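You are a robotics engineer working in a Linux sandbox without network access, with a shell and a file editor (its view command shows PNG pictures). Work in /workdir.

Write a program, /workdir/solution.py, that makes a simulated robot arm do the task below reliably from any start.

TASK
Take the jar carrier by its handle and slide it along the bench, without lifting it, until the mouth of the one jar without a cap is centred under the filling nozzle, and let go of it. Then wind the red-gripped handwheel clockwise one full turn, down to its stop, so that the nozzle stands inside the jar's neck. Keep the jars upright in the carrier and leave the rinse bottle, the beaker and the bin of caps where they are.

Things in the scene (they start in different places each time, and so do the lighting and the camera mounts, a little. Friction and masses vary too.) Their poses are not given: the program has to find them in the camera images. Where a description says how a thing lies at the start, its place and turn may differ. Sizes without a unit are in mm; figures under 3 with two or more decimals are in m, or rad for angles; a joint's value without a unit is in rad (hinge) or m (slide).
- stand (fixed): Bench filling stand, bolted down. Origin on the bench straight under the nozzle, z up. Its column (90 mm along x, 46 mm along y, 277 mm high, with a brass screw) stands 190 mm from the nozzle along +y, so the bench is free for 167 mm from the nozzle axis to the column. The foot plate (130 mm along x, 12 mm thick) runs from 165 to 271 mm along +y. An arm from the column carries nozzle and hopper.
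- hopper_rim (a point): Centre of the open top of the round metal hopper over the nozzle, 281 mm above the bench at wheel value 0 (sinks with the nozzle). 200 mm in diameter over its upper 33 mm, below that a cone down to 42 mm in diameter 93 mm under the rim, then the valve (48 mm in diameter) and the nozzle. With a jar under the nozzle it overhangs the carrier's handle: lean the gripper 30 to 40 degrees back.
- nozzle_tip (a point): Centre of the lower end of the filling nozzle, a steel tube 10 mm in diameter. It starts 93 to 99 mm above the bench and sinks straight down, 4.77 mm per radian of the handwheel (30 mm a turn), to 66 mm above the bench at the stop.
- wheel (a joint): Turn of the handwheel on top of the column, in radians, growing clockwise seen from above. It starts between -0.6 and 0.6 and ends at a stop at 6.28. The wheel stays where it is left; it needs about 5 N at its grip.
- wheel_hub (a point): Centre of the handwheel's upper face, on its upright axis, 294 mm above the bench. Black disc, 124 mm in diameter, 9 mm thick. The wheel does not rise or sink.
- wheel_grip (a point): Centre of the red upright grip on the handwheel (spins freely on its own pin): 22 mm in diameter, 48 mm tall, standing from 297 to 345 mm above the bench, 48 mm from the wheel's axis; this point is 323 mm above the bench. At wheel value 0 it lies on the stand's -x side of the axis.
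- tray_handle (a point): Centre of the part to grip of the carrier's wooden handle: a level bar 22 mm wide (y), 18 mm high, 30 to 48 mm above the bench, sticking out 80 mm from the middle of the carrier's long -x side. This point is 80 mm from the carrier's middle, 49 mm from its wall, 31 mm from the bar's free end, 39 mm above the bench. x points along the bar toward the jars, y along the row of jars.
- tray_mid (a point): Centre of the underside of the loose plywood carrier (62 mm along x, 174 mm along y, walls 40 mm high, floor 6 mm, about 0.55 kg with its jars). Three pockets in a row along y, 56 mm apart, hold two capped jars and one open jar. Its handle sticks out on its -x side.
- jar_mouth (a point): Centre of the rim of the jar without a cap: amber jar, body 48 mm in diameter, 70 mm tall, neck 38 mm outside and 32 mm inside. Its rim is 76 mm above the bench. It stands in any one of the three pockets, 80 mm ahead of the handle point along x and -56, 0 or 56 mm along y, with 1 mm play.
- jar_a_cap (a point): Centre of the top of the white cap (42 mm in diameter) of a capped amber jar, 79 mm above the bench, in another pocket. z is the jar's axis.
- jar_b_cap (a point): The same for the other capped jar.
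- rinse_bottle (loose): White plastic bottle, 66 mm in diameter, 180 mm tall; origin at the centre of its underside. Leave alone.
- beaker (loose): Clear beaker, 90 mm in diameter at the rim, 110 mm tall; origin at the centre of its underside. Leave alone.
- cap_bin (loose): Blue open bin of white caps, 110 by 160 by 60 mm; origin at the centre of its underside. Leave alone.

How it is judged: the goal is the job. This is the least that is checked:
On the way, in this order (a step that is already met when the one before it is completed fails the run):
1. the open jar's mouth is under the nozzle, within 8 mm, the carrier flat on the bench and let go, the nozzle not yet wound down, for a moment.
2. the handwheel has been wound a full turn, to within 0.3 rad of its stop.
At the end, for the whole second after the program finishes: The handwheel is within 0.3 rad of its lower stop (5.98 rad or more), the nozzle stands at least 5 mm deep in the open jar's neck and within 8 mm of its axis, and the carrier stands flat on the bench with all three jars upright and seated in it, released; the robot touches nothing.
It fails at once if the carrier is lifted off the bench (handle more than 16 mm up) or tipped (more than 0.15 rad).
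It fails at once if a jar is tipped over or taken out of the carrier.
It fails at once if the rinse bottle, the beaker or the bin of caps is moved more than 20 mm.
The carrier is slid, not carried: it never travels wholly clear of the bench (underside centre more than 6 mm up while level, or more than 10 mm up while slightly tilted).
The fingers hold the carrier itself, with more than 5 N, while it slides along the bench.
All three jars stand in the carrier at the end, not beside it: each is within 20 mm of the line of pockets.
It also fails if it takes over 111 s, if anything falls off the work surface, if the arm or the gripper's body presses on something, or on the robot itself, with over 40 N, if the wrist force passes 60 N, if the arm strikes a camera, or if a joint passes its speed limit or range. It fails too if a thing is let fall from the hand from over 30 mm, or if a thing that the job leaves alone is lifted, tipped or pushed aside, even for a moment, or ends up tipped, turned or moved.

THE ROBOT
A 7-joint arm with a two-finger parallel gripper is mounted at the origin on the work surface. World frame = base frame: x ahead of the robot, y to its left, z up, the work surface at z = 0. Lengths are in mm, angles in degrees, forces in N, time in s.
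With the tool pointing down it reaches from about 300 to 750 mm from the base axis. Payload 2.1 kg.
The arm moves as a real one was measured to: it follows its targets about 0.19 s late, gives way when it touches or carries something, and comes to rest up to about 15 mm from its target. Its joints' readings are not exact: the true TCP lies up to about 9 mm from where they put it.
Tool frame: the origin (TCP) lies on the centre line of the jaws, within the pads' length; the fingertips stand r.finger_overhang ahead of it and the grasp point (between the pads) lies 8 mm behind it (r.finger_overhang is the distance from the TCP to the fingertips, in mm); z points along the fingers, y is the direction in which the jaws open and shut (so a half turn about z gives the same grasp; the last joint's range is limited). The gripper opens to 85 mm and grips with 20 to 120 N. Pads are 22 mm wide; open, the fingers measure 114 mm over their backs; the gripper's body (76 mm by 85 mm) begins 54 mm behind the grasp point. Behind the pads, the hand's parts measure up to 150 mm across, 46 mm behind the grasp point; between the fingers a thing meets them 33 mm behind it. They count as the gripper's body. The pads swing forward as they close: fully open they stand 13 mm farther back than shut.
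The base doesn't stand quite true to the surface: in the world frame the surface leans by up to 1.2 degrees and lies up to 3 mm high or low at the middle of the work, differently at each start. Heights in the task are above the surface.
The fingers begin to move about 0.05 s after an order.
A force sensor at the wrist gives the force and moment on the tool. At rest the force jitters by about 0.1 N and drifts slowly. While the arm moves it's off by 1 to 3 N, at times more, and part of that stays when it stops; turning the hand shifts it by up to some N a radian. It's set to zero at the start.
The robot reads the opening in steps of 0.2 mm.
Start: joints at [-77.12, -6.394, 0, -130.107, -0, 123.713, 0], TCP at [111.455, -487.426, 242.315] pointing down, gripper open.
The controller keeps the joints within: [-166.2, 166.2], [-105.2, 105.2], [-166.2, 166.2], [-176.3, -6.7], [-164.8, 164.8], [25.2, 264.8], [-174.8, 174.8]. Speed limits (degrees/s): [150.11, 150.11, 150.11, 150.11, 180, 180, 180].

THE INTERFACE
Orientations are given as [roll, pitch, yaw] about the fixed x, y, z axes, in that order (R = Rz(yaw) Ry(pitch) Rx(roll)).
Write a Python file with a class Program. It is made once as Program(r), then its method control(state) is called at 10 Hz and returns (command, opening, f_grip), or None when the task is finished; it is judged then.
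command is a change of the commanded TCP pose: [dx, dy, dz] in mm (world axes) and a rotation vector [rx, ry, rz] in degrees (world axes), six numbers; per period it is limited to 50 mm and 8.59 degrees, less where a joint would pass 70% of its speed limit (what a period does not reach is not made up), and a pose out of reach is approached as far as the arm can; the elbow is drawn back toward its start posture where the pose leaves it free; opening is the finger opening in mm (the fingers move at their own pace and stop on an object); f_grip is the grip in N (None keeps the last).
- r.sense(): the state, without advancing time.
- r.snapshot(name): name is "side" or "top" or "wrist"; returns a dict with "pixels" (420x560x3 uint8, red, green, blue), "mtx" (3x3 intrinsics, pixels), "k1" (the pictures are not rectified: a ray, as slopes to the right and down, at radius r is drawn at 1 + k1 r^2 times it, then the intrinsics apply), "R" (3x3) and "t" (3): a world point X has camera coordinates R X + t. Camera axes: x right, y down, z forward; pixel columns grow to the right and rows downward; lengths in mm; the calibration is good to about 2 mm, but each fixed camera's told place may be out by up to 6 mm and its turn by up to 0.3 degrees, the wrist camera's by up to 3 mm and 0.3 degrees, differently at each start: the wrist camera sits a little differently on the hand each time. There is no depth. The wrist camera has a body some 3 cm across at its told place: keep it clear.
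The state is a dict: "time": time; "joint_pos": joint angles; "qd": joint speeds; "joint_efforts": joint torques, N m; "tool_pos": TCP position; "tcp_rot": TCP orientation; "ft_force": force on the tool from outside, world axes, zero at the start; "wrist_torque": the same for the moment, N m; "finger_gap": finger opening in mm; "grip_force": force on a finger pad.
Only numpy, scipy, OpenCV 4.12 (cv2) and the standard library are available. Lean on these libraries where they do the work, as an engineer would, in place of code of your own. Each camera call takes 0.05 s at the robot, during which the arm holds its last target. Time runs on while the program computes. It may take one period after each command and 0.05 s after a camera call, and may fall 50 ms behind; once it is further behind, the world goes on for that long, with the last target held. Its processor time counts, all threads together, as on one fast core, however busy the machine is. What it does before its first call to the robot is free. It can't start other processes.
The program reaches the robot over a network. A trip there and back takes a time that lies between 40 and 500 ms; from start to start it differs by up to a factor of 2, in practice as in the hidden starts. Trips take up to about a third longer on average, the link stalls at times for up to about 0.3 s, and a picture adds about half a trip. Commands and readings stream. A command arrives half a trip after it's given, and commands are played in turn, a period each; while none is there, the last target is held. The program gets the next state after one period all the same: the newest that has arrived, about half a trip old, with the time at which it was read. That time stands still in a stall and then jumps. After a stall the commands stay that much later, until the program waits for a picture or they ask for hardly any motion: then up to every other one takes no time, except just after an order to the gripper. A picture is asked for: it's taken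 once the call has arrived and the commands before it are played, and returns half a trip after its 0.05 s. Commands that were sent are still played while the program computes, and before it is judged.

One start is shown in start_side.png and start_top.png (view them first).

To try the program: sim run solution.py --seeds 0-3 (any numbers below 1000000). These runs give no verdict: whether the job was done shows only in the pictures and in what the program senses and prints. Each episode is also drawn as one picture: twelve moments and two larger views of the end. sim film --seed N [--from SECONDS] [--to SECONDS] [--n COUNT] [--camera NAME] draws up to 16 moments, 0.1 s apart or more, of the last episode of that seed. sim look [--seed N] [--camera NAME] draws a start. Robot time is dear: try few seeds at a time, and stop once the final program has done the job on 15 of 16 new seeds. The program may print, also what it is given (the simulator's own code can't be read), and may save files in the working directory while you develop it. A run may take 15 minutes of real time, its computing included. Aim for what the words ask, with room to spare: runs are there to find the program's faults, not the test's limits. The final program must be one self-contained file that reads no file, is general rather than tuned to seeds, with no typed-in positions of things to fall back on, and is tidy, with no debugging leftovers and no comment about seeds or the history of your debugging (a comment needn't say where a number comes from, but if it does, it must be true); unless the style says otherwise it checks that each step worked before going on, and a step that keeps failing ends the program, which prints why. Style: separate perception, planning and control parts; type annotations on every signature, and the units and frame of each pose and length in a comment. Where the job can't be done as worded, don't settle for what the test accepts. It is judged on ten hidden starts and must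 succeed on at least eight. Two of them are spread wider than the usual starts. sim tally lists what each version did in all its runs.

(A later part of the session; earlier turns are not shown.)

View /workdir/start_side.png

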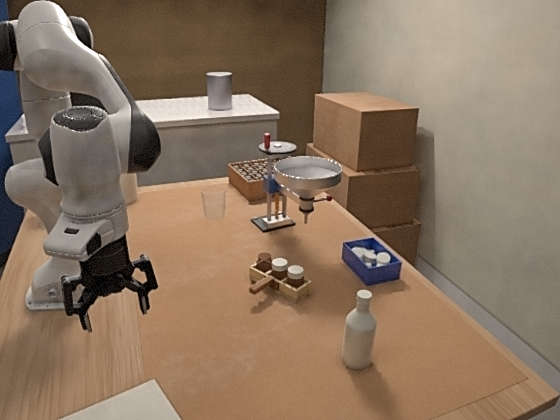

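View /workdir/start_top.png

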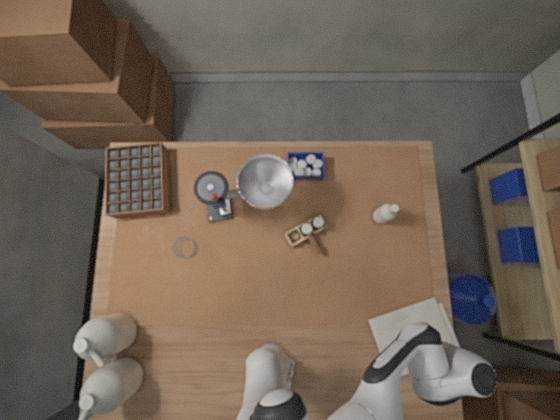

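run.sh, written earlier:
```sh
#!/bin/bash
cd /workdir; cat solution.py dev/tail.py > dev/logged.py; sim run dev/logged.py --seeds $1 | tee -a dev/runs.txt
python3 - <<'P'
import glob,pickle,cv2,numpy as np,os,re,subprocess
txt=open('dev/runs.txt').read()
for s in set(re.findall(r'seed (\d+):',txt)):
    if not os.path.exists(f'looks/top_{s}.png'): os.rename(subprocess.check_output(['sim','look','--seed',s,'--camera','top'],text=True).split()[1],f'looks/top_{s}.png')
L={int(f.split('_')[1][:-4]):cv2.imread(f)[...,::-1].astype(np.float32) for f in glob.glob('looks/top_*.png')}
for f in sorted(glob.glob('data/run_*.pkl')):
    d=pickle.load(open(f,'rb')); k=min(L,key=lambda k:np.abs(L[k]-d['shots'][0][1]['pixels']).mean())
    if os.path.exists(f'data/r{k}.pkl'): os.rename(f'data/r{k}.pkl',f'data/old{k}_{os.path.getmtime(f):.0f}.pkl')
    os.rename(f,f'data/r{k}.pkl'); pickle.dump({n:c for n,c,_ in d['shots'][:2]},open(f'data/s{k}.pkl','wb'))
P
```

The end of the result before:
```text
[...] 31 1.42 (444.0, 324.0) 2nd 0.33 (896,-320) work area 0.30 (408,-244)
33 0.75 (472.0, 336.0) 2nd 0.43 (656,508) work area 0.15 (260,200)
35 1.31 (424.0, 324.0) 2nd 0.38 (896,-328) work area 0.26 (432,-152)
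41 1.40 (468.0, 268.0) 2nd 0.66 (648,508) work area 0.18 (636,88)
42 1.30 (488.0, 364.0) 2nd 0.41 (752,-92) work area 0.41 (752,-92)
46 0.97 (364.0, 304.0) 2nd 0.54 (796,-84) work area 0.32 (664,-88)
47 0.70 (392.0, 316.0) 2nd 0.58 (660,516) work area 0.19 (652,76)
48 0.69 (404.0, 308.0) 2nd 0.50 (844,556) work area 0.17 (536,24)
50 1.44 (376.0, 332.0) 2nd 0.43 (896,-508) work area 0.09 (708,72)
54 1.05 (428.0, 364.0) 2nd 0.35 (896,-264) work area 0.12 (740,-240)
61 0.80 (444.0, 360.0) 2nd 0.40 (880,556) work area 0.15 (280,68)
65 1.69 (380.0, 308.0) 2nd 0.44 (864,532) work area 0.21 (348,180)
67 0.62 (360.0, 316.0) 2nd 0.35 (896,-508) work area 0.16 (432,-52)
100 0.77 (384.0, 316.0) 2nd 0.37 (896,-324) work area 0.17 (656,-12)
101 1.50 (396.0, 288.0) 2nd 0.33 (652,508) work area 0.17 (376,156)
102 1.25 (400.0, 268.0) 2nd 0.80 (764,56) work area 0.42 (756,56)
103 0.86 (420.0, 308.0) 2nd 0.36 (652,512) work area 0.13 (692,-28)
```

```bash
cd /workdir && wc -l solution.py && sed -n 1,520p solution.py
```

```bash
cd /workdir && cat dev/t1.py dev/t2.py dev/run.sh dev/tail.py; ls data | head -150; sim tally | tail -40
```

```text
1406 solution.py
"""Slide the jar carrier under the filling nozzle, then wind the nozzle down into the open jar.

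Parts: geometry, perception, planning, control, and the job that ties them together.
Unless a comment says otherwise, lengths are in mm, angles in rad, forces in N and times in s,
and points and poses are in the world frame. A pose is a 4x4 matrix of the TCP (tool to world).
"""
from __future__ import annotations

from dataclasses import dataclass, replace
from itertools import product
from typing import Any, Callable, Generator, Iterable, Optional, Sequence

import cv2
import numpy as np
from scipy import ndimage, optimize
from scipy.spatial.transform import Rotation

cv2.setNumThreads(1)
Array = np.ndarray


class StepFailed(Exception):
    """A step of the job cannot be completed; the message says why."""


# ======================================================================================
# Geometry
# ======================================================================================
# Stand frame: origin on the bench under the nozzle, y toward the column.
HOPPER_TOP = 281.0  # mm, at wheel value 0
NOZZLE_TIP = 96.0  # mm, at wheel value 0
SINK_RATE = 4.77  # mm per rad of the wheel
COLUMN_Y = 190.0  # mm
WHEEL_TOP = 294.0  # mm
CRANK_RADIUS = 48.0  # mm
GRIP_Z = 323.0  # mm
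WHEEL_STOP = 6.28  # rad
# Carrier frame: origin in the middle of its underside, x from the handle toward the jars.
POCKETS_Y = (-56.0, 0.0, 56.0)  # mm
HANDLE_Z = 39.0  # mm
RIM_Z = 76.0  # mm
BAR_WIDTH = 22.0  # mm, of the handle and of the wheel's grip alike


def rot_z(angle: float) -> Array:
    """Rotation matrix about z by an angle in rad."""
    c, s = np.cos(angle), np.sin(angle)
    return np.array([[c, -s, 0.0], [s, c, 0.0], [0.0, 0.0, 1.0]])


def wrap(angle: float) -> float:
    """The same angle (rad) within -pi..pi."""
    return (angle + np.pi) % (2 * np.pi) - np.pi


def make_pose(rotation: Array, position: Any) -> Array:
    """4x4 pose from a rotation matrix and a position (mm)."""
    pose = np.eye(4)
    pose[:3, :3], pose[:3, 3] = rotation, position
    return pose


def ring(radius: float, z: float, count: int = 24, centre: Sequence[float] = (0.0, 0.0)) -> Array:
    """Points (mm) on a level circle."""
    a = np.linspace(0, 2 * np.pi, count, endpoint=False)
    return np.column_stack([centre[0] + radius * np.cos(a), centre[1] + radius * np.sin(a), np.full(count, z)])


@dataclass(frozen=True)
class Placement:
    """Where an upright thing stands: origin in mm and yaw in rad, world frame."""
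    x: float
    y: float
    yaw: float = 0.0
    z: float = 0.0

    @property
    def origin(self) -> Array:
        return np.array([self.x, self.y, self.z])

    @property
    def pose(self) -> Array:
        return make_pose(rot_z(self.yaw), self.origin)

    def to_world(self, points: Any) -> Array:
        """Points (mm) from the thing's frame to the world frame."""
        return np.asarray(points, float) @ rot_z(self.yaw).T + self.origin

    def to_local(self, points: Any) -> Array:
        """Points (mm) from the world frame to the thing's frame."""
        return (np.asarray(points, float) - self.origin) @ rot_z(self.yaw)

    def shifted(self, by: Sequence[float]) -> Placement:
        """Moved along the bench by x, y (mm, world axes)."""
        return replace(self, x=self.x + by[0], y=self.y + by[1])


@dataclass(frozen=True)
class Solid:
    """An upright convex part of a thing (mm, in the thing's frame): a rectangle grown by a radius."""
    owner: Placement
    heights: tuple[float, float]
    half: tuple[float, float] = (0.0, 0.0)
    radius: float = 0.0
    centre: tuple[float, float] = (0.0, 0.0)
    taper: float = 0.0  # radius lost per mm below the top

    def distance(self, points: Array) -> Array:
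        """Signed distance (mm) from world points (mm) to the surface."""
        c, s = float(np.cos(self.owner.yaw)), float(np.sin(self.owner.yaw))
        x, y, z = (points[..., i] - float(self.owner.origin[i]) for i in range(3))
        u = np.abs(c * x + s * y - float(self.centre[0])) - self.half[0]
        v = np.abs(c * y - s * x - float(self.centre[1])) - self.half[1]
        low, high = float(self.heights[0]), float(self.heights[1])
        side, end = _corner_distance(u, v) - self.radius, np.maximum(low - z, z - high)
        if self.taper:
            slant = (side + self.taper * (high - z)) / (1 + self.taper ** 2) ** 0.5
            return np.maximum(_corner_distance(side, end), slant)
        return _corner_distance(side, end)

    def outline(self, margin: float = 0.0) -> Array:
        """World points (mm) whose convex hull is the solid, grown by a margin (mm)."""
        low, high = self.heights
        levels = ((low - margin, self.radius - self.taper * (high - low)), (high + margin, self.radius))
        corners = {(self.centre[0] + i * self.half[0], self.centre[1] + j * self.half[1])
                   for i, j in product((-1, 1), repeat=2)}
        return self.owner.to_world(np.vstack([ring(r + margin, z, 16, c) for z, r in levels for c in corners]))


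def _corner_distance(a: Array, b: Array) -> Array:
    """Signed distance to the intersection of two square half-spaces, from the distances to each."""
    return np.sqrt(np.maximum(a, 0) ** 2 + np.maximum(b, 0) ** 2) + np.minimum(np.maximum(a, b), 0)


def distance_to(solids: Sequence[Solid], points: Array) -> Array:
    """Signed distance (mm) from world points (mm) to the nearest solid."""
    return np.minimum.reduce([solid.distance(points) for solid in solids])


def hidden(points: Array, eye: Array, solids: Sequence[Solid]) -> Array:
    """Which world points (mm) the solids hide from an eye (mm, world frame)."""
    rays = eye - points
    rays /= np.linalg.norm(rays, axis=-1, keepdims=True)
    along = points[:, None] + rays[:, None] * np.geomspace(3, 260, 28)[:, None]
    return distance_to(solids, along).min(1) < -0.6


def grip_point(stand: Placement, wheel: float) -> Array:
    """Centre of the red grip (mm, world frame) at a wheel value (rad)."""
    return stand.to_world([-CRANK_RADIUS * np.cos(wheel), COLUMN_Y + CRANK_RADIUS * np.sin(wheel), GRIP_Z])


def wheel_value_at(stand: Placement, point: Array, near: float) -> float:
    """The wheel value (rad) closest to `near` that puts the grip at a world point (mm)."""
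    x, y, _ = stand.to_local(point)
    return near + wrap(np.arctan2(y - COLUMN_Y, -x) - near)


def stand_solids(stand: Placement, wheel: float) -> list[Solid]:
    """The stand without its red grip, at a wheel value (rad)."""
    sunk = SINK_RATE * wheel
    return [
        Solid(stand, (248 - sunk, HOPPER_TOP - sunk), radius=100),  # hopper
        Solid(stand, (188 - sunk, 248 - sunk), radius=100, taper=79 / 60),  # its cone
        Solid(stand, (143 - sunk, 190 - sunk), radius=24),  # valve
        Solid(stand, (NOZZLE_TIP - sunk, 143 - sunk), radius=5),  # nozzle
        Solid(stand, (162 - sunk, 172 - sunk), (40, 0), 5, (45, 0)),  # valve lever
        Solid(stand, (156 - sunk, 178 - sunk), radius=11, centre=(88, 0)),  # its knob
        Solid(stand, (148 - sunk, 188 - sunk), (14, 75), centre=(0, 95)),  # arm
        Solid(stand, (0, 280), (48, 28), centre=(0, COLUMN_Y)),  # column
        Solid(stand, (0, 12), (65, 53), centre=(0, 218)),  # foot plate
        Solid(stand, (285, WHEEL_TOP), radius=62, centre=(0, COLUMN_Y))]  # wheel


def grip_solid(stand: Placement, wheel: float) -> Solid:
    """The red grip at a wheel value (rad)."""
    return Solid(stand, (297, 345), radius=11, centre=tuple(stand.to_local(grip_point(stand, wheel))[:2]))


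def carrier_solids(carrier: Placement, pocket_y: float) -> list[Solid]:
    """The carrier's box and jars, without the handle; the open jar is in the pocket at y (mm, carrier frame)."""
    return [Solid(carrier, (0, 40), (31, 87))] + [
        Solid(carrier, heights, radius=radius, centre=(0, y))
        for y in POCKETS_Y for heights, radius in (
            ((40, 58), 24), ((58, RIM_Z), 19) if y == pocket_y else ((58, 79), 21))]


def handle_solid(carrier: Placement) -> Solid:
    """The carrier's handle."""
    return Solid(carrier, (30, 48), (40, 11), centre=(-71, 0))


def bottle_solids(bottle: Placement) -> list[Solid]:
    """The rinse bottle's body and neck."""
    return [Solid(bottle, (0, 135), radius=33), Solid(bottle, (135, 180), radius=17)]


def bin_solid(cap_bin: Placement) -> Solid:
    """The bin of caps."""
    return Solid(cap_bin, (0, 60), (55, 80))


def beaker_solid(beaker: Placement) -> Solid:
    """The beaker."""
    return Solid(beaker, (0, 110), radius=45, taper=0.09)


@dataclass
class Scene:
    """What is believed about the things on the bench."""
    stand: Placement
    wheel: float  # rad
    carrier: Placement
    pocket_y: float  # mm, carrier frame: the open jar's pocket
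    bystanders: list[Solid]  # bottle, bin and beaker

    def fixed_solids(self) -> list[Solid]:
        """All but the carrier and the wheel's grip."""
        return stand_solids(self.stand, self.wheel) + self.bystanders

    def bench(self) -> Solid:
        """The bench, at the height found at the carrier."""
        return Solid(Placement(0, 0, 0, self.carrier.z), (-100, 0), radius=2000)

    def all_solids(self) -> list[Solid]:
        return (self.fixed_solids() + carrier_solids(self.carrier, self.pocket_y)
                + [handle_solid(self.carrier), grip_solid(self.stand, self.wheel)])

    def to_nozzle(self) -> Array:
        """From the open jar's axis to the nozzle's: x, y (mm, world axes)."""
        return (self.stand.origin - self.carrier.to_world([0, self.pocket_y, 0]))[:2]


# ======================================================================================
# Perception: pictures
# ======================================================================================
class Picture:
    """A camera picture with its calibration."""

    def __init__(self, shot: dict) -> None:
        self.rotation = np.asarray(shot["R"], float)  # world to camera
        self.shift = np.asarray(shot["t"], float)  # mm
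        self.matrix = np.asarray(shot["mtx"], float)
        self.k1 = float(shot["k1"])
        self.eye = -self.rotation.T @ self.shift  # mm, world frame
        self.rgb = cv2.GaussianBlur(np.asarray(shot["pixels"], np.float32), (0, 0), 0.7) + 4.0

    def project(self, points: Array) -> Array:
        """Pixels (column, row) of world points (mm)."""
        local = points @ self.rotation.T + self.shift
        slope = local[..., :2] / np.maximum(local[..., 2:], 1.0)
        slope = slope * (1 + self.k1 * np.minimum((slope ** 2).sum(-1, keepdims=True), 1.5))
        return slope * np.diag(self.matrix)[:2] + self.matrix[:2, 2]

    def silhouette(self, solids: Sequence[Solid], margin: float = 0.0) -> Array:
        """Mask (0..1) of the pixels that the solids, grown by a margin (mm), cover."""
        mask = np.zeros(self.rgb.shape[:2], np.uint8)
        for solid in solids:
            hull = cv2.convexHull(np.round(self.project(solid.outline(margin)) * 16).astype(np.int32))
            cv2.fillConvexPoly(mask, hull, 255, cv2.LINE_AA, 4)
        return mask.astype(np.float32) / 255

    def red(self) -> Array:
        """Mask (0..1) of what is as red as the wheel's grip."""
        r, g, b = np.moveaxis(self.rgb, -1, 0)
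        return ramp((r - g) / (r + g), 0.14, 0.28) * ramp((b - g) / (b + g), -0.16, -0.08)


def sample(image: Array, pixels: Array) -> Array:
    """Bilinear lookup of an image at a 2-D array of pixels; zero outside the image."""
    return cv2.remap(image, pixels.astype(np.float32), None, cv2.INTER_LINEAR)


def ramp(value: Array, low: float, high: float) -> Array:
    """0 below `low`, 1 above `high`, linear between."""
    return np.clip((value - low) / (high - low), 0, 1).astype(np.float32)


# ======================================================================================
# Perception: rough places from the fixed cameras
# ======================================================================================
class Survey:
    """A fixed camera's colour cues (0..1), relative to the bench's colour, and plan views of them."""
    CELL = 4.0  # mm
    XS = np.arange(260.0, 900.0, CELL)  # mm, world frame: the bench ahead of the robot
    YS = np.arange(-560.0, 560.0, CELL)  # mm, world frame

    def __init__(self, picture: Picture) -> None:
        self.picture = picture
        r, g, b = np.moveaxis(picture.rgb, -1, 0)
        warmth, redness, light = (r - b) / (r + b), (r - g) / (r + g), r + g + b
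        usual_warmth, usual_redness, usual_light = (np.median(self.plan(c, 0.0)) for c in (warmth, redness, light))
        self.blue = ramp((b - g) / (b + g), 0.03, 0.10) * ramp(-warmth, 0.0, 0.08)
        self.bench = ramp(warmth / usual_warmth, 0.45, 0.75)
        self.pale = (1 - self.bench) * (1 - self.blue)
        self.hazy = ramp(-warmth / usual_warmth, -1.1, -0.6)
        self.dark = ramp(-light / usual_light, -0.85, -0.45)
        self.brown = ramp(redness - usual_redness, 0.02, 0.09)

    def plan(self, cue: Array, z: float) -> Array:
        """The cue as it falls on the level plane at height z (mm); rows follow XS, columns YS."""
        x, y = np.meshgrid(self.XS, self.YS, indexing="ij")
        return sample(cue, self.picture.project(np.stack([x, y, np.full_like(x, z)], -1)))

    @classmethod
    def ring_mean(cls, plan: Array, inner: float, outer: float) -> Array:
        """Mean of a plan view between two radii (mm) around every cell."""
        reach = np.arange(-np.ceil(outer / cls.CELL), np.ceil(outer / cls.CELL) + 1) * cls.CELL
        radius = np.hypot(*np.meshgrid(reach, reach))
        kernel = ((radius >= inner) & (radius <= outer)).astype(np.float32)
        return cv2.filter2D(plan, -1, kernel / kernel.sum(), borderType=cv2.BORDER_CONSTANT)

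    @classmethod
    def at_offset(cls, plan: Array, offset: Array) -> Array:
        """For every cell, the plan view's value at an offset (mm, world axes) from it."""
        move = np.float32([[1, 0, -offset[1] / cls.CELL], [0, 1, -offset[0] / cls.CELL]])
        return cv2.warpAffine(plan, move, plan.shape[::-1])

    @classmethod
    def peak(cls, score: Array) -> tuple[float, float, float]:
        """The best score of a plan view and its x, y (mm, world frame)."""
        i, j = np.unravel_index(np.argmax(score), score.shape)
        return float(score[i, j]), float(cls.XS[i]), float(cls.YS[j])


def find_stand(top: Survey) -> Placement:
    """The pale hopper with the dark-rimmed wheel at the column's distance from it."""
    pale = top.plan(top.pale, HOPPER_TOP)
    hopper = top.ring_mean(pale, 0, 96) + top.ring_mean(pale, 88, 98) - 1.5 * top.ring_mean(pale, 103, 113)
    pale, dark = top.plan(top.pale, WHEEL_TOP), top.plan(top.dark, WHEEL_TOP)
    wheel = (top.ring_mean(pale, 0, 58) - top.ring_mean(pale, 66, 76)
             + top.ring_mean(dark, 52, 61) - top.ring_mean(dark, 66, 76))
    score, x, y, yaw = max((*top.peak(hopper + top.at_offset(wheel, rot_z(yaw) @ [0, COLUMN_Y, 0])), yaw)
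                           for yaw in np.radians(np.arange(-70, 70.1, 1.0)))
    if score < 1.2:
        raise StepFailed("the filling stand is not in the top picture")
    return Placement(x, y, yaw)


def find_wheel_value(picture: Picture, stand: Placement, near: float) -> float:
    """The wheel value (rad), within half a turn of `near`, at which the grip covers most red."""
    values = near + np.arange(-np.pi, np.pi, 0.01)
    body = np.vstack([ring(9, z, 8) for z in (-15, 0, 10, 20)])
    points = np.array([grip_point(stand, value) for value in values])[:, None] + body
    score = ndimage.gaussian_filter1d(sample(picture.red(), picture.project(points)).mean(1), 6, mode="wrap")
    if score.max() < 0.08:
        raise StepFailed("the wheel's red grip is not in the picture")
    return float(values[np.argmax(score)])


def find_bin(views: Sequence[Survey]) -> Placement:
    """The box whose outline holds the blue pixels and no bench."""
    _, x, y = Survey.peak(sum(v.ring_mean(v.plan(v.blue, 40.0), 0, 90) for v in views))
    gains = [v.blue - 0.6 * v.bench for v in views]

    def cost(p: Array) -> float:  # p: x, y (mm) and yaw (rad / 100)
        solids = [bin_solid(Placement(p[0], p[1], p[2] / 100))]
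        return -sum(float(np.vdot(v.picture.silhouette(solids), gain)) for v, gain in zip(views, gains))

    fits = [optimize.minimize(cost, start, method="Nelder-Mead", options={
        "initial_simplex": start + np.vstack([np.zeros(3), 25 * np.eye(3)]), "xatol": 1, "fatol": 4})
        for start in (np.array([x, y, turn]) for turn in (-45.0, 20.0, 100.0))]
    best = min(fits, key=lambda fit: fit.fun)
    if best.fun > -60:
        raise StepFailed("the bin of caps is not in the pictures")
    return Placement(best.x[0], best.x[1], best.x[2] / 100)


def find_bottle(views: Sequence[Survey], known: Sequence[Solid]) -> Placement:
    """The place where both cameras see a tall pale body with bench beside it."""
    score = 0.0
    for v in views:
        pale = v.pale * (1 - 0.5 * v.dark) * (1 - v.picture.silhouette(known, 7))
        plans = [v.plan(pale, z) for z in (20.0, 60.0, 100.0, 165.0)]
        score = score + sum(v.ring_mean(plan, 0, r) for plan, r in zip(plans, (28, 28, 28, 12))) / 4
        score = score - v.ring_mean(plans[1], 45, 60)
    best, x, y = Survey.peak(score)
    if best < 0.4:
        raise StepFailed("the rinse bottle is not in the pictures")
    return Placement(x, y)


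def find_beaker(views: Sequence[Survey], known: Sequence[Solid]) -> Placement:
    """A faint hazy ring from above and a hazy patch from the side, with even bench around them."""
    score = 0.0
    for v, z, inner, weight in zip(views, (70.0, 55.0), (30, 0), (2.0, 1.0)):
        free = v.plan(1 - v.picture.silhouette(known, 9), z)
        haze = v.plan(v.hazy, z)
        inside, around, around_squared = (
            v.ring_mean(free * cue, low, high) / np.maximum(v.ring_mean(free, low, high), 0.3)
            for cue, low, high in ((haze, inner, 44), (haze, 56, 76), (haze ** 2, 56, 76)))
        unevenness = np.sqrt(np.maximum(around_squared - around ** 2, 0))
        score = score + weight * (inside - around - (unevenness if inner else 0))
    _, x, y = Survey.peak(score)
    return Placement(x, y)


def find_carrier(views: Sequence[Survey], known: Sequence[Solid]) -> tuple[Placement, float]:
    """Two white caps and a brown jar in a row, the brown handle beside them; and the open pocket's y (mm)."""
    cap = jar = bar = 0.0
    for v in views:
        free = 1 - v.picture.silhouette(known, 5)
        pale = v.plan(v.pale * free, 75.0)
        white = v.ring_mean(pale, 0, 17)
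        cap = cap + white - v.ring_mean(pale, 28, 36)
        jar = jar + 0.6 * v.ring_mean(v.plan(v.brown * free, 68.0), 0, 18) - white
        brown = v.plan(v.brown * free, HANDLE_Z)
        bar = bar + v.ring_mean(brown, 0, 9) - 0.7 * v.ring_mean(brown, 22, 32)
    found = []
    for yaw in np.radians(np.arange(-80, 80.1, 4.0)):
        turn = rot_z(yaw)
        handle = sum(Survey.at_offset(bar, turn @ [x, 0, 0]) for x in (-55, -77, -100)) / 2
        caps = [Survey.at_offset(cap, turn @ [0, y, 0]) for y in POCKETS_Y]
        for i, pocket_y in enumerate(POCKETS_Y):
            score = handle + sum(caps) - caps[i] + Survey.at_offset(jar, turn @ [0, pocket_y, 0])
            found.append((*Survey.peak(score), yaw, pocket_y))
    best, x, y, yaw, pocket_y = max(found)
    if best < 1.2:
        raise StepFailed("the carrier is not in the pictures")
    return Placement(x, y, yaw), pocket_y


def survey_scene(top: Picture, side: Picture) -> Scene:
    """Rough places of all things, from the two fixed cameras."""
    views = [Survey(top), Survey(side)]
    stand = find_stand(views[0])
    wheel = find_wheel_value(top, stand, 0.0)
    fixed = stand_solids(stand, wheel) + [grip_solid(stand, wheel)]
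    bystanders = [bin_solid(find_bin(views))]
    bystanders += bottle_solids(find_bottle(views, fixed + bystanders))
    carrier, pocket_y = find_carrier(views, fixed + bystanders)
    bystanders.append(beaker_solid(find_beaker(views, fixed + bystanders + carrier_solids(carrier, pocket_y))))
    return Scene(stand, wheel, carrier, pocket_y, bystanders)


# ======================================================================================
# Perception: exact places, by fitting the things' edges to a wrist picture
# ======================================================================================
# Edges are arrays (n, 6): a point (mm) and a unit tangent, in the thing's frame.
def line_edges(start: Sequence[float], end: Sequence[float], count: int) -> Array:
    """A straight edge between two points (mm, the thing's frame)."""
    along = np.subtract(end, start)
    points = np.asarray(start) + ((np.arange(count) + 0.5) / count)[:, None] * along
    return np.hstack([points, np.tile(along / np.linalg.norm(along), (count, 1))])


def circle_edges(centre: Sequence[float], radius: float, z: float, count: int) -> Array:
    """A level circle (mm, the thing's frame)."""
    return np.hstack([ring(radius, z, count, centre), ring(1, 0, count) @ rot_z(np.pi / 2).T])


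def flank_edges(centre: Sequence[float], radius: float, low: float, high: float, count: int, eye: Array) -> Array:
    """The two sides of an upright cylinder as seen from an eye (mm, the thing's frame)."""
    sight = eye[:2] - centre
    across = radius * np.array([-sight[1], sight[0]]) / np.linalg.norm(sight)
    return np.vstack([line_edges([*side, low], [*side, high], count) for side in (centre + across, centre - across)])


def mouth_edges(centre: Sequence[float], eye: Array) -> Array:
    """The open jar's rim and neck as seen from an eye (mm, carrier frame)."""
    return np.vstack([circle_edges(centre, 18.8, RIM_Z, 28), flank_edges(centre, 18.8, 67, RIM_Z, 4, eye)])


def carrier_edges(pocket_y: float, eye: Array) -> Array:
    """Open jar, caps, walls and handle as seen from an eye (mm, carrier frame)."""
    edges = [mouth_edges((0.0, pocket_y), eye)]
    for centre in ((0.0, y) for y in POCKETS_Y if y != pocket_y):
        edges += [circle_edges(centre, 20.8, 79, 32), circle_edges(centre, 20.8, 63, 24),
                  flank_edges(centre, 20.8, 63, 79, 4, eye)]
    corners = [(-31, -87), (-31, 87), (31, 87), (31, -87)]
    for first, second in zip(corners, corners[1:] + corners[:1]):
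        count = 24 if first[0] == second[0] else 10
        edges += [line_edges([*first, 40], [*second, 40], count), line_edges([*first, 1], [*second, 1], count // 2),
                  line_edges([*first, 0], [*first, 40], 6)]
    for side in (-1, 1):
        y, z = side * 10.4, 32 if side * eye[1] > 11 else 46
        edges.append(line_edges([-109, y, z], [-33, y, z], 18))
    edges += [line_edges([-111, -8, z], [-111, 8, z], 5) for z in (30, 48)]
    return np.vstack(edges)


def tube_edges(tip: float, eye: Array) -> Array:
    """The nozzle's tube with its tip at a height (mm), as seen from an eye (mm, stand frame)."""
    return np.vstack([flank_edges((0, 0), 5, tip + 1, tip + 26, 12, eye), circle_edges((0, 0), 5, tip, 24)])


def valve_edges(tip: float, eye: Array) -> Array:
    """The valve's two dark rings with the nozzle's tip at a height (mm), as seen from an eye (mm, stand frame)."""
    edges = [circle_edges((0, 0), 24, tip + 55, 20)]
    for low, high, count in ((47, 55, 36), (85, 93, 20)):  # mm above the tip
        edges += [circle_edges((0, 0), 24, tip + low, count), flank_edges((0, 0), 24, tip + low, tip + high, 4, eye)]
    return np.vstack(edges)


def wheel_edges() -> Array:
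    """The wheel's rim and its lighter inner disc (mm, about the wheel's axis, z from the bench)."""
    return np.vstack([circle_edges((0, 0), 62, WHEEL_TOP - 2, 80), circle_edges((0, 0), 47, WHEEL_TOP, 60)])


class EdgeFitter:
    """Fits edge models to the colour edges of one wrist picture, taken with the fingers wide open."""
    FAINT = 0.018  # slope of log colour per pixel that counts as half an edge

    def __init__(self, picture: Picture, tool: Array) -> None:
        self.picture = picture
        r, g, b = np.moveaxis(np.log(cv2.GaussianBlur(picture.rgb, (0, 0), 0.6) + 12), -1, 0)
        colour = np.dstack([(r + g + b) / 3, 2.5 * (r - g), 1.5 * (g - b)])
        dx, dy = (cv2.Sobel(colour, cv2.CV_32F, i, 1 - i, scale=1 / 8) for i in (1, 0))
        self.tensor = np.dstack([(dx * dx).sum(2), 2 * (dx * dy).sum(2), (dy * dy).sum(2)])
        xx, xy, yy = np.moveaxis(self.tensor, -1, 0)
        doubled_angle = np.dstack([xx - yy, xy]) / (xx + yy + self.FAINT ** 2)[..., None]  # its cosine and sine
        self.direction = cv2.GaussianBlur(doubled_angle, (0, 0), 1.3)
        self.open_view = np.zeros(r.shape, np.uint8)
        self.open_view[4:-4, 4:-4] = 1
        for side in (-1, 1):
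            finger = np.array(list(product((-14, 14), (side * 38, side * 64), (2, -50))), float)
            pixels = picture.project(finger @ tool[:3, :3].T + tool[:3, 3])
            cv2.fillConvexPoly(self.open_view, cv2.convexHull(pixels.astype(np.int32)), 0)

    def visible(self, edges: Array, place: Placement, solids: Sequence[Solid], needed: int) -> Array:
```

```text
import sys,glob,pickle,time; sys.path.insert(0,'.')
from solution import *
ims=[];S={}
for s in sorted(int(f[6:-4]) for f in glob.glob('data/s[0-9]*.pkl')):
    d=pickle.load(open(f'data/s{s}.pkl','rb')); t=time.time(); P=[Picture(d['top']),Picture(d['side'])]
    print(s,end=' '); sc=survey_scene(*P); S[s]=sc
    f=lambda p:f'({p.x:.0f},{p.y:.0f},{np.degrees(p.yaw):.0f})'
    print(f'{time.time()-t:.2f}s',f(sc.stand),f'{sc.wheel:.2f}',f(sc.carrier),sc.pocket_y,[f(sc.bystanders[i].owner) for i in (0,1,3)])
    row=[]
    for p,n,(x0,y0) in zip(P,('top','side'),((140,130),(150,130))):
        im=cv2.resize(d[n]['pixels'][...,::-1],None,fx=2,fy=2,interpolation=cv2.INTER_CUBIC)
        for so in sc.bystanders+[handle_solid(sc.carrier),grip_solid(sc.stand,sc.wheel)]: cv2.polylines(im,[cv2.convexHull((p.project(so.outline())*2+.5).round().astype(np.int32))],True,(0,255,0),1)
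        row.append(im[2*y0:2*y0+(330 if n=='top' else 400),2*x0:2*x0+500])
    ims.append(cv2.resize(cv2.putText(np.vstack(row),str(s),(5,30),0,1,(0,0,0),2),None,fx=.7,fy=.7,interpolation=cv2.INTER_AREA))
pickle.dump(S,open('data/scenes.pkl','wb'))
ims+= [ims[0]*0]*(-len(ims)%15)
for k in range(len(ims)//15): cv2.imwrite(f'pics/m{k}.png',np.vstack([np.hstack(ims[15*k+5*i:15*k+5*i+5]) for i in range(3)]))
import sys,pickle,time; sys.path.insert(0,'.')
from solution import *
import solution
np.set_printoptions(precision=0,suppress=True,linewidth=200)
log,pics=pickle.load(open('data/e1.pkl','rb'));n,c,st=pics[0];p=Picture(c)
T=make_pose(Rotation.from_euler('xyz',st['tcp_rot'],degrees=True).as_matrix(),st['tool_pos'])
CAM=np.linalg.inv(T)@make_pose(p.rotation.T,p.eye)
def run(post,path):
    q=post.joints[None]
    for P in list(path)+[path[-1]]*8: q=follow_once(q,P[None])
    return Posture(path[-1],q[0])
def episode(sc,out):
    post=Posture(joint_frames(START_JOINTS[None])[0,7],START_JOINTS); T=0
    def go(path):
        nonlocal post,T; post=run(post,path);T+=len(path)*.1
    t0=time.process_time()
    for k in range(3):
        go(plan_carrier_look(sc,post,CAM))
        tr=plan_main_transfer(sc,post);go(tr.reach);qa=np.degrees(post.joints[4:6]);go(tr.slide);sc.carrier=tr.goal
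        out.append(f'lean{np.degrees(tr.grasp.lean):.0f} roll{np.degrees(tr.grasp.roll):.0f} yaw{np.degrees(tr.goal.yaw):.0f} {len(tr.slide)/10}s c{tr.cost:.0f} q56{qa}{np.degrees(post.joints[4:6])} q4 {np.degrees(post.joints[3]):.0f}')
        go(glide([post.pose,backed_off(post.pose,STAND_OFF)],NEAR_SPEED))
        if np.linalg.norm(sc.to_nozzle())<1: break
    go(plan_nozzle_look(sc,post,CAM)); e=(post.pose@CAM)[:3,3]-sc.carrier.to_world([0,sc.pocket_y,76]); out.append(f'V2 d{np.linalg.norm(e):.0f} el{np.degrees(np.arcsin(e[2]/np.linalg.norm(e))):.0f}')
    sc.stand=sc.stand.shifted([5,5]);g=tr.grasp
    tr=plan_correction(sc,post,tr.grasp);go(tr.reach);go(tr.slide);sc.carrier=tr.goal
    if tr.grasp!=g or len(tr.slide)>8: out.append('REPLANNED')
    go(glide([post.pose,backed_off(post.pose,STAND_OFF)],NEAR_SPEED));go(plan_nozzle_look(sc,post,CAM))
    t1=T;go(plan_wheel_look(sc,post,CAM));go(plan_crank_reach(sc,post));out.append(f'wheel {T-t1:.1f}s {np.degrees(post.joints)} T={T:.0f} cpu={time.process_time()-t0:.1f}')
if __name__=='__main__':
  for s,sc in pickle.load(open('data/scenes.pkl','rb')).items():
    out=[]
    try: episode(sc,out)
    except StepFailed as e: out.append('FAIL '+str(e))
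    print(s,' | '.join(out))
#!/bin/bash
cd /workdir; cat solution.py dev/tail.py > dev/logged.py; sim run dev/logged.py --seeds $1 | tee -a dev/runs.txt
python3 - <<'P'
import glob,pickle,cv2,numpy as np,os,re,subprocess
txt=open('dev/runs.txt').read()
for s in set(re.findall(r'seed (\d+):',txt)):
    if not os.path.exists(f'looks/top_{s}.png'): os.rename(subprocess.check_output(['sim','look','--seed',s,'--camera','top'],text=True).split()[1],f'looks/top_{s}.png')
L={int(f.split('_')[1][:-4]):cv2.imread(f)[...,::-1].astype(np.float32) for f in glob.glob('looks/top_*.png')}
for f in sorted(glob.glob('data/run_*.pkl')):
    d=pickle.load(open(f,'rb')); k=min(L,key=lambda k:np.abs(L[k]-d['shots'][0][1]['pixels']).mean())
    if os.path.exists(f'data/r{k}.pkl'): os.rename(f'data/r{k}.pkl',f'data/old{k}_{os.path.getmtime(f):.0f}.pkl')
    os.rename(f,f'data/r{k}.pkl'); pickle.dump({n:c for n,c,_ in d['shots'][:2]},open(f'data/s{k}.pkl','wb'))
P

import pickle as _pk, time as _tm, copy as _cp
_LOG={'st':[],'meas':[],'shots':[],'ev':[]}
def _plain(x):
    if isinstance(x,Placement): return (x.x,x.y,x.yaw,x.z)
    return x
def _sc(s): return dict(stand=_plain(s.stand),wheel=s.wheel,carrier=_plain(s.carrier),pocket_y=s.pocket_y,by=[(_plain(b.owner),b.heights,b.half,b.radius,b.centre,b.taper) for b in s.bystanders])
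_f=lambda p:f'({p.x:.1f},{p.y:.1f},{np.degrees(p.yaw):.1f}deg,{p.z:.1f})'
_Base=Program
def _wrap(name):
    fn=globals()[name]
    def w(fitter,scene,*a):
        _LOG['meas'].append((name,len(_LOG['shots'])-1,_sc(scene),a))
        try: r=fn(fitter,scene,*a)
        except StepFailed as e: print('  ',name,'FAILED',e); raise
        print(f'  {_P.arm.time:.1f}',name,_f(r) if isinstance(r,Placement) else _f(r[0])+' '+str(np.round(r[1] if np.isscalar(r[1]) else r[1]@rot_z(r[0].yaw)[:2,:2],2))); return r
    globals()[name]=w
for _n in ('measure_carrier','measure_offset','measure_wheel'): _wrap(_n)
class _R:
    def __init__(s,r): s.r=r
    def sense(s): return s.r.sense()
    def snapshot(s,n):
        c=s.r.snapshot(n); _LOG['shots'].append((n,c,s.r.sense())); return c
class Program(_Base):
    def __init__(s,r):
        global _P; _P=s; super().__init__(_R(r)); s.ph=''
    def survey(s):
        super().survey(); c=s.scene; print('  stand',_f(c.stand),f'w {c.wheel:.2f} carrier',_f(c.carrier),c.pocket_y,f'trip {s.arm.trip:.2f}')
    def move_carrier(s,t,*a):
        print(f'  {s.arm.time:.1f} transfer lean {np.degrees(t.grasp.lean):.0f} roll {np.degrees(t.grasp.roll):.0f} cost {t.cost:.0f} goal',_f(t.goal)); s.ph='reach'
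        r=yield from super().move_carrier(t,*a); s.ph='free'; print(f'  {s.arm.time:.1f} left at',_f(s.scene.carrier),r); return r
    def slide(s,*a):
        s.ph='slide'; print(f'  {s.arm.time:.1f} gripped gap',round(s.arm.state['finger_gap'],1),'F',s.arm.force.round(1),'err',(pose_error(s.arm.wanted,s.arm.pose)*[1,1,1,57,57,57]).round(1)); yield from super().slide(*a); s.ph='release'
    def crank(s):
        s.ph='crank'; yield from super().crank(); s.ph='free'; print(f'  {s.arm.time:.1f} cranked to {s.scene.wheel:.2f}')
    def control(s,st):
        r=super().control(st); a=s.arm
        _LOG['st'].append((st,a.wanted.copy(),a.trim.copy(),a.force.copy(),a.joints.copy(),s.ph))
        if r is None:
            for n in ('side','top'): a.robot.snapshot(n)
            _LOG['cam']=s.camera
            _pk.dump(_LOG,open(f'/workdir/data/run_{_tm.time():.2f}.pkl','wb'))
        return r
    def wind_wheel(s):
        yield from super().wind_wheel()
        print(f'  DONE at {s.arm.time:.1f}')
        if not VERIFY: return
        sc=s.scene; sc.stand=s.noz
        def plan(scene,start,camera):
            views=[(scene.carrier.yaw+np.radians(t),np.radians(l),d,d/40+(abs(t)<40)*5) for t,l,d in product((-50,-35,35,50),(37,44),(330,380))]
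            return plan_look(scene,start,camera,scene.carrier.to_world([0,.7*scene.pocket_y,70]),scene.stand.to_world([[0,0,100]])+rot_z(scene.carrier.yaw)@[-35,0,0],views)
        sc.wheel=6.28
        yield from s.look(plan,measure_offset)
    def check_centring(s):
        r=yield from super().check_centring(); s.noz=s.scene.stand; return r
VERIFY=True
e1.pkl
old22_1799226138.pkl
r0.pkl
r100.pkl
r101.pkl
r102.pkl
r103.pkl
r22.pkl
r24.pkl
r29.pkl
r31.pkl
r48.pkl
r50.pkl
r9.pkl
s0.pkl
s1.pkl
s100.pkl
s101.pkl
s102.pkl
s103.pkl
s12.pkl
s16.pkl
s18.pkl
s2.pkl
s22.pkl
s23.pkl
s24.pkl
s29.pkl
s3.pkl
s30.pkl
s31.pkl
s33.pkl
s35.pkl
s4.pkl
s41.pkl
s42.pkl
s46.pkl
s47.pkl
s48.pkl
s50.pkl
s54.pkl
s6.pkl
s61.pkl
s65.pkl
s67.pkl
s8.pkl
s9.pkl
scenes.pkl
version 1, dev/grab.py: 4 runs, on seeds 0-3; peak wrist force 0 N, highest fall 0 mm, largest shift of a thing to be left alone 0 mm
version 2, dev/grab.py: 25 runs, on seeds 4,6,8-9,12,16,18,22-24,29-31,33,35,41-42,46-48,50,54,61,65,67; peak wrist force 0 N, highest fall 0 mm, largest shift of a thing to be left alone 0 mm
version 3, dev/e1.py: 1 runs, on seeds 3; peak wrist force 1 N, highest fall 0 mm, largest shift of a thing to be left alone 0 mm
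version 4, dev/logged.py: 1 runs, on seeds 0; peak wrist force 15 N, highest fall 0 mm, largest shift of a thing to be left alone 0 mm
version 5, dev/logged.py: 3 runs, on seeds 9,22,50; peak wrist force 15 N, highest fall 0 mm, largest shift of a thing to be left alone 0 mm
version 6, dev/logged.py: 4 runs, on seeds 22,24,29,48; peak wrist force 16 N, highest fall 0 mm, largest shift of a thing to be left alone 0 mm
version 7, dev/logged.py: 5 runs, on seeds 31,100-103; peak wrist force 15 N, highest fall 1 mm, largest shift of a thing to be left alone 0 mm
The program as it stands hasn't run.
```

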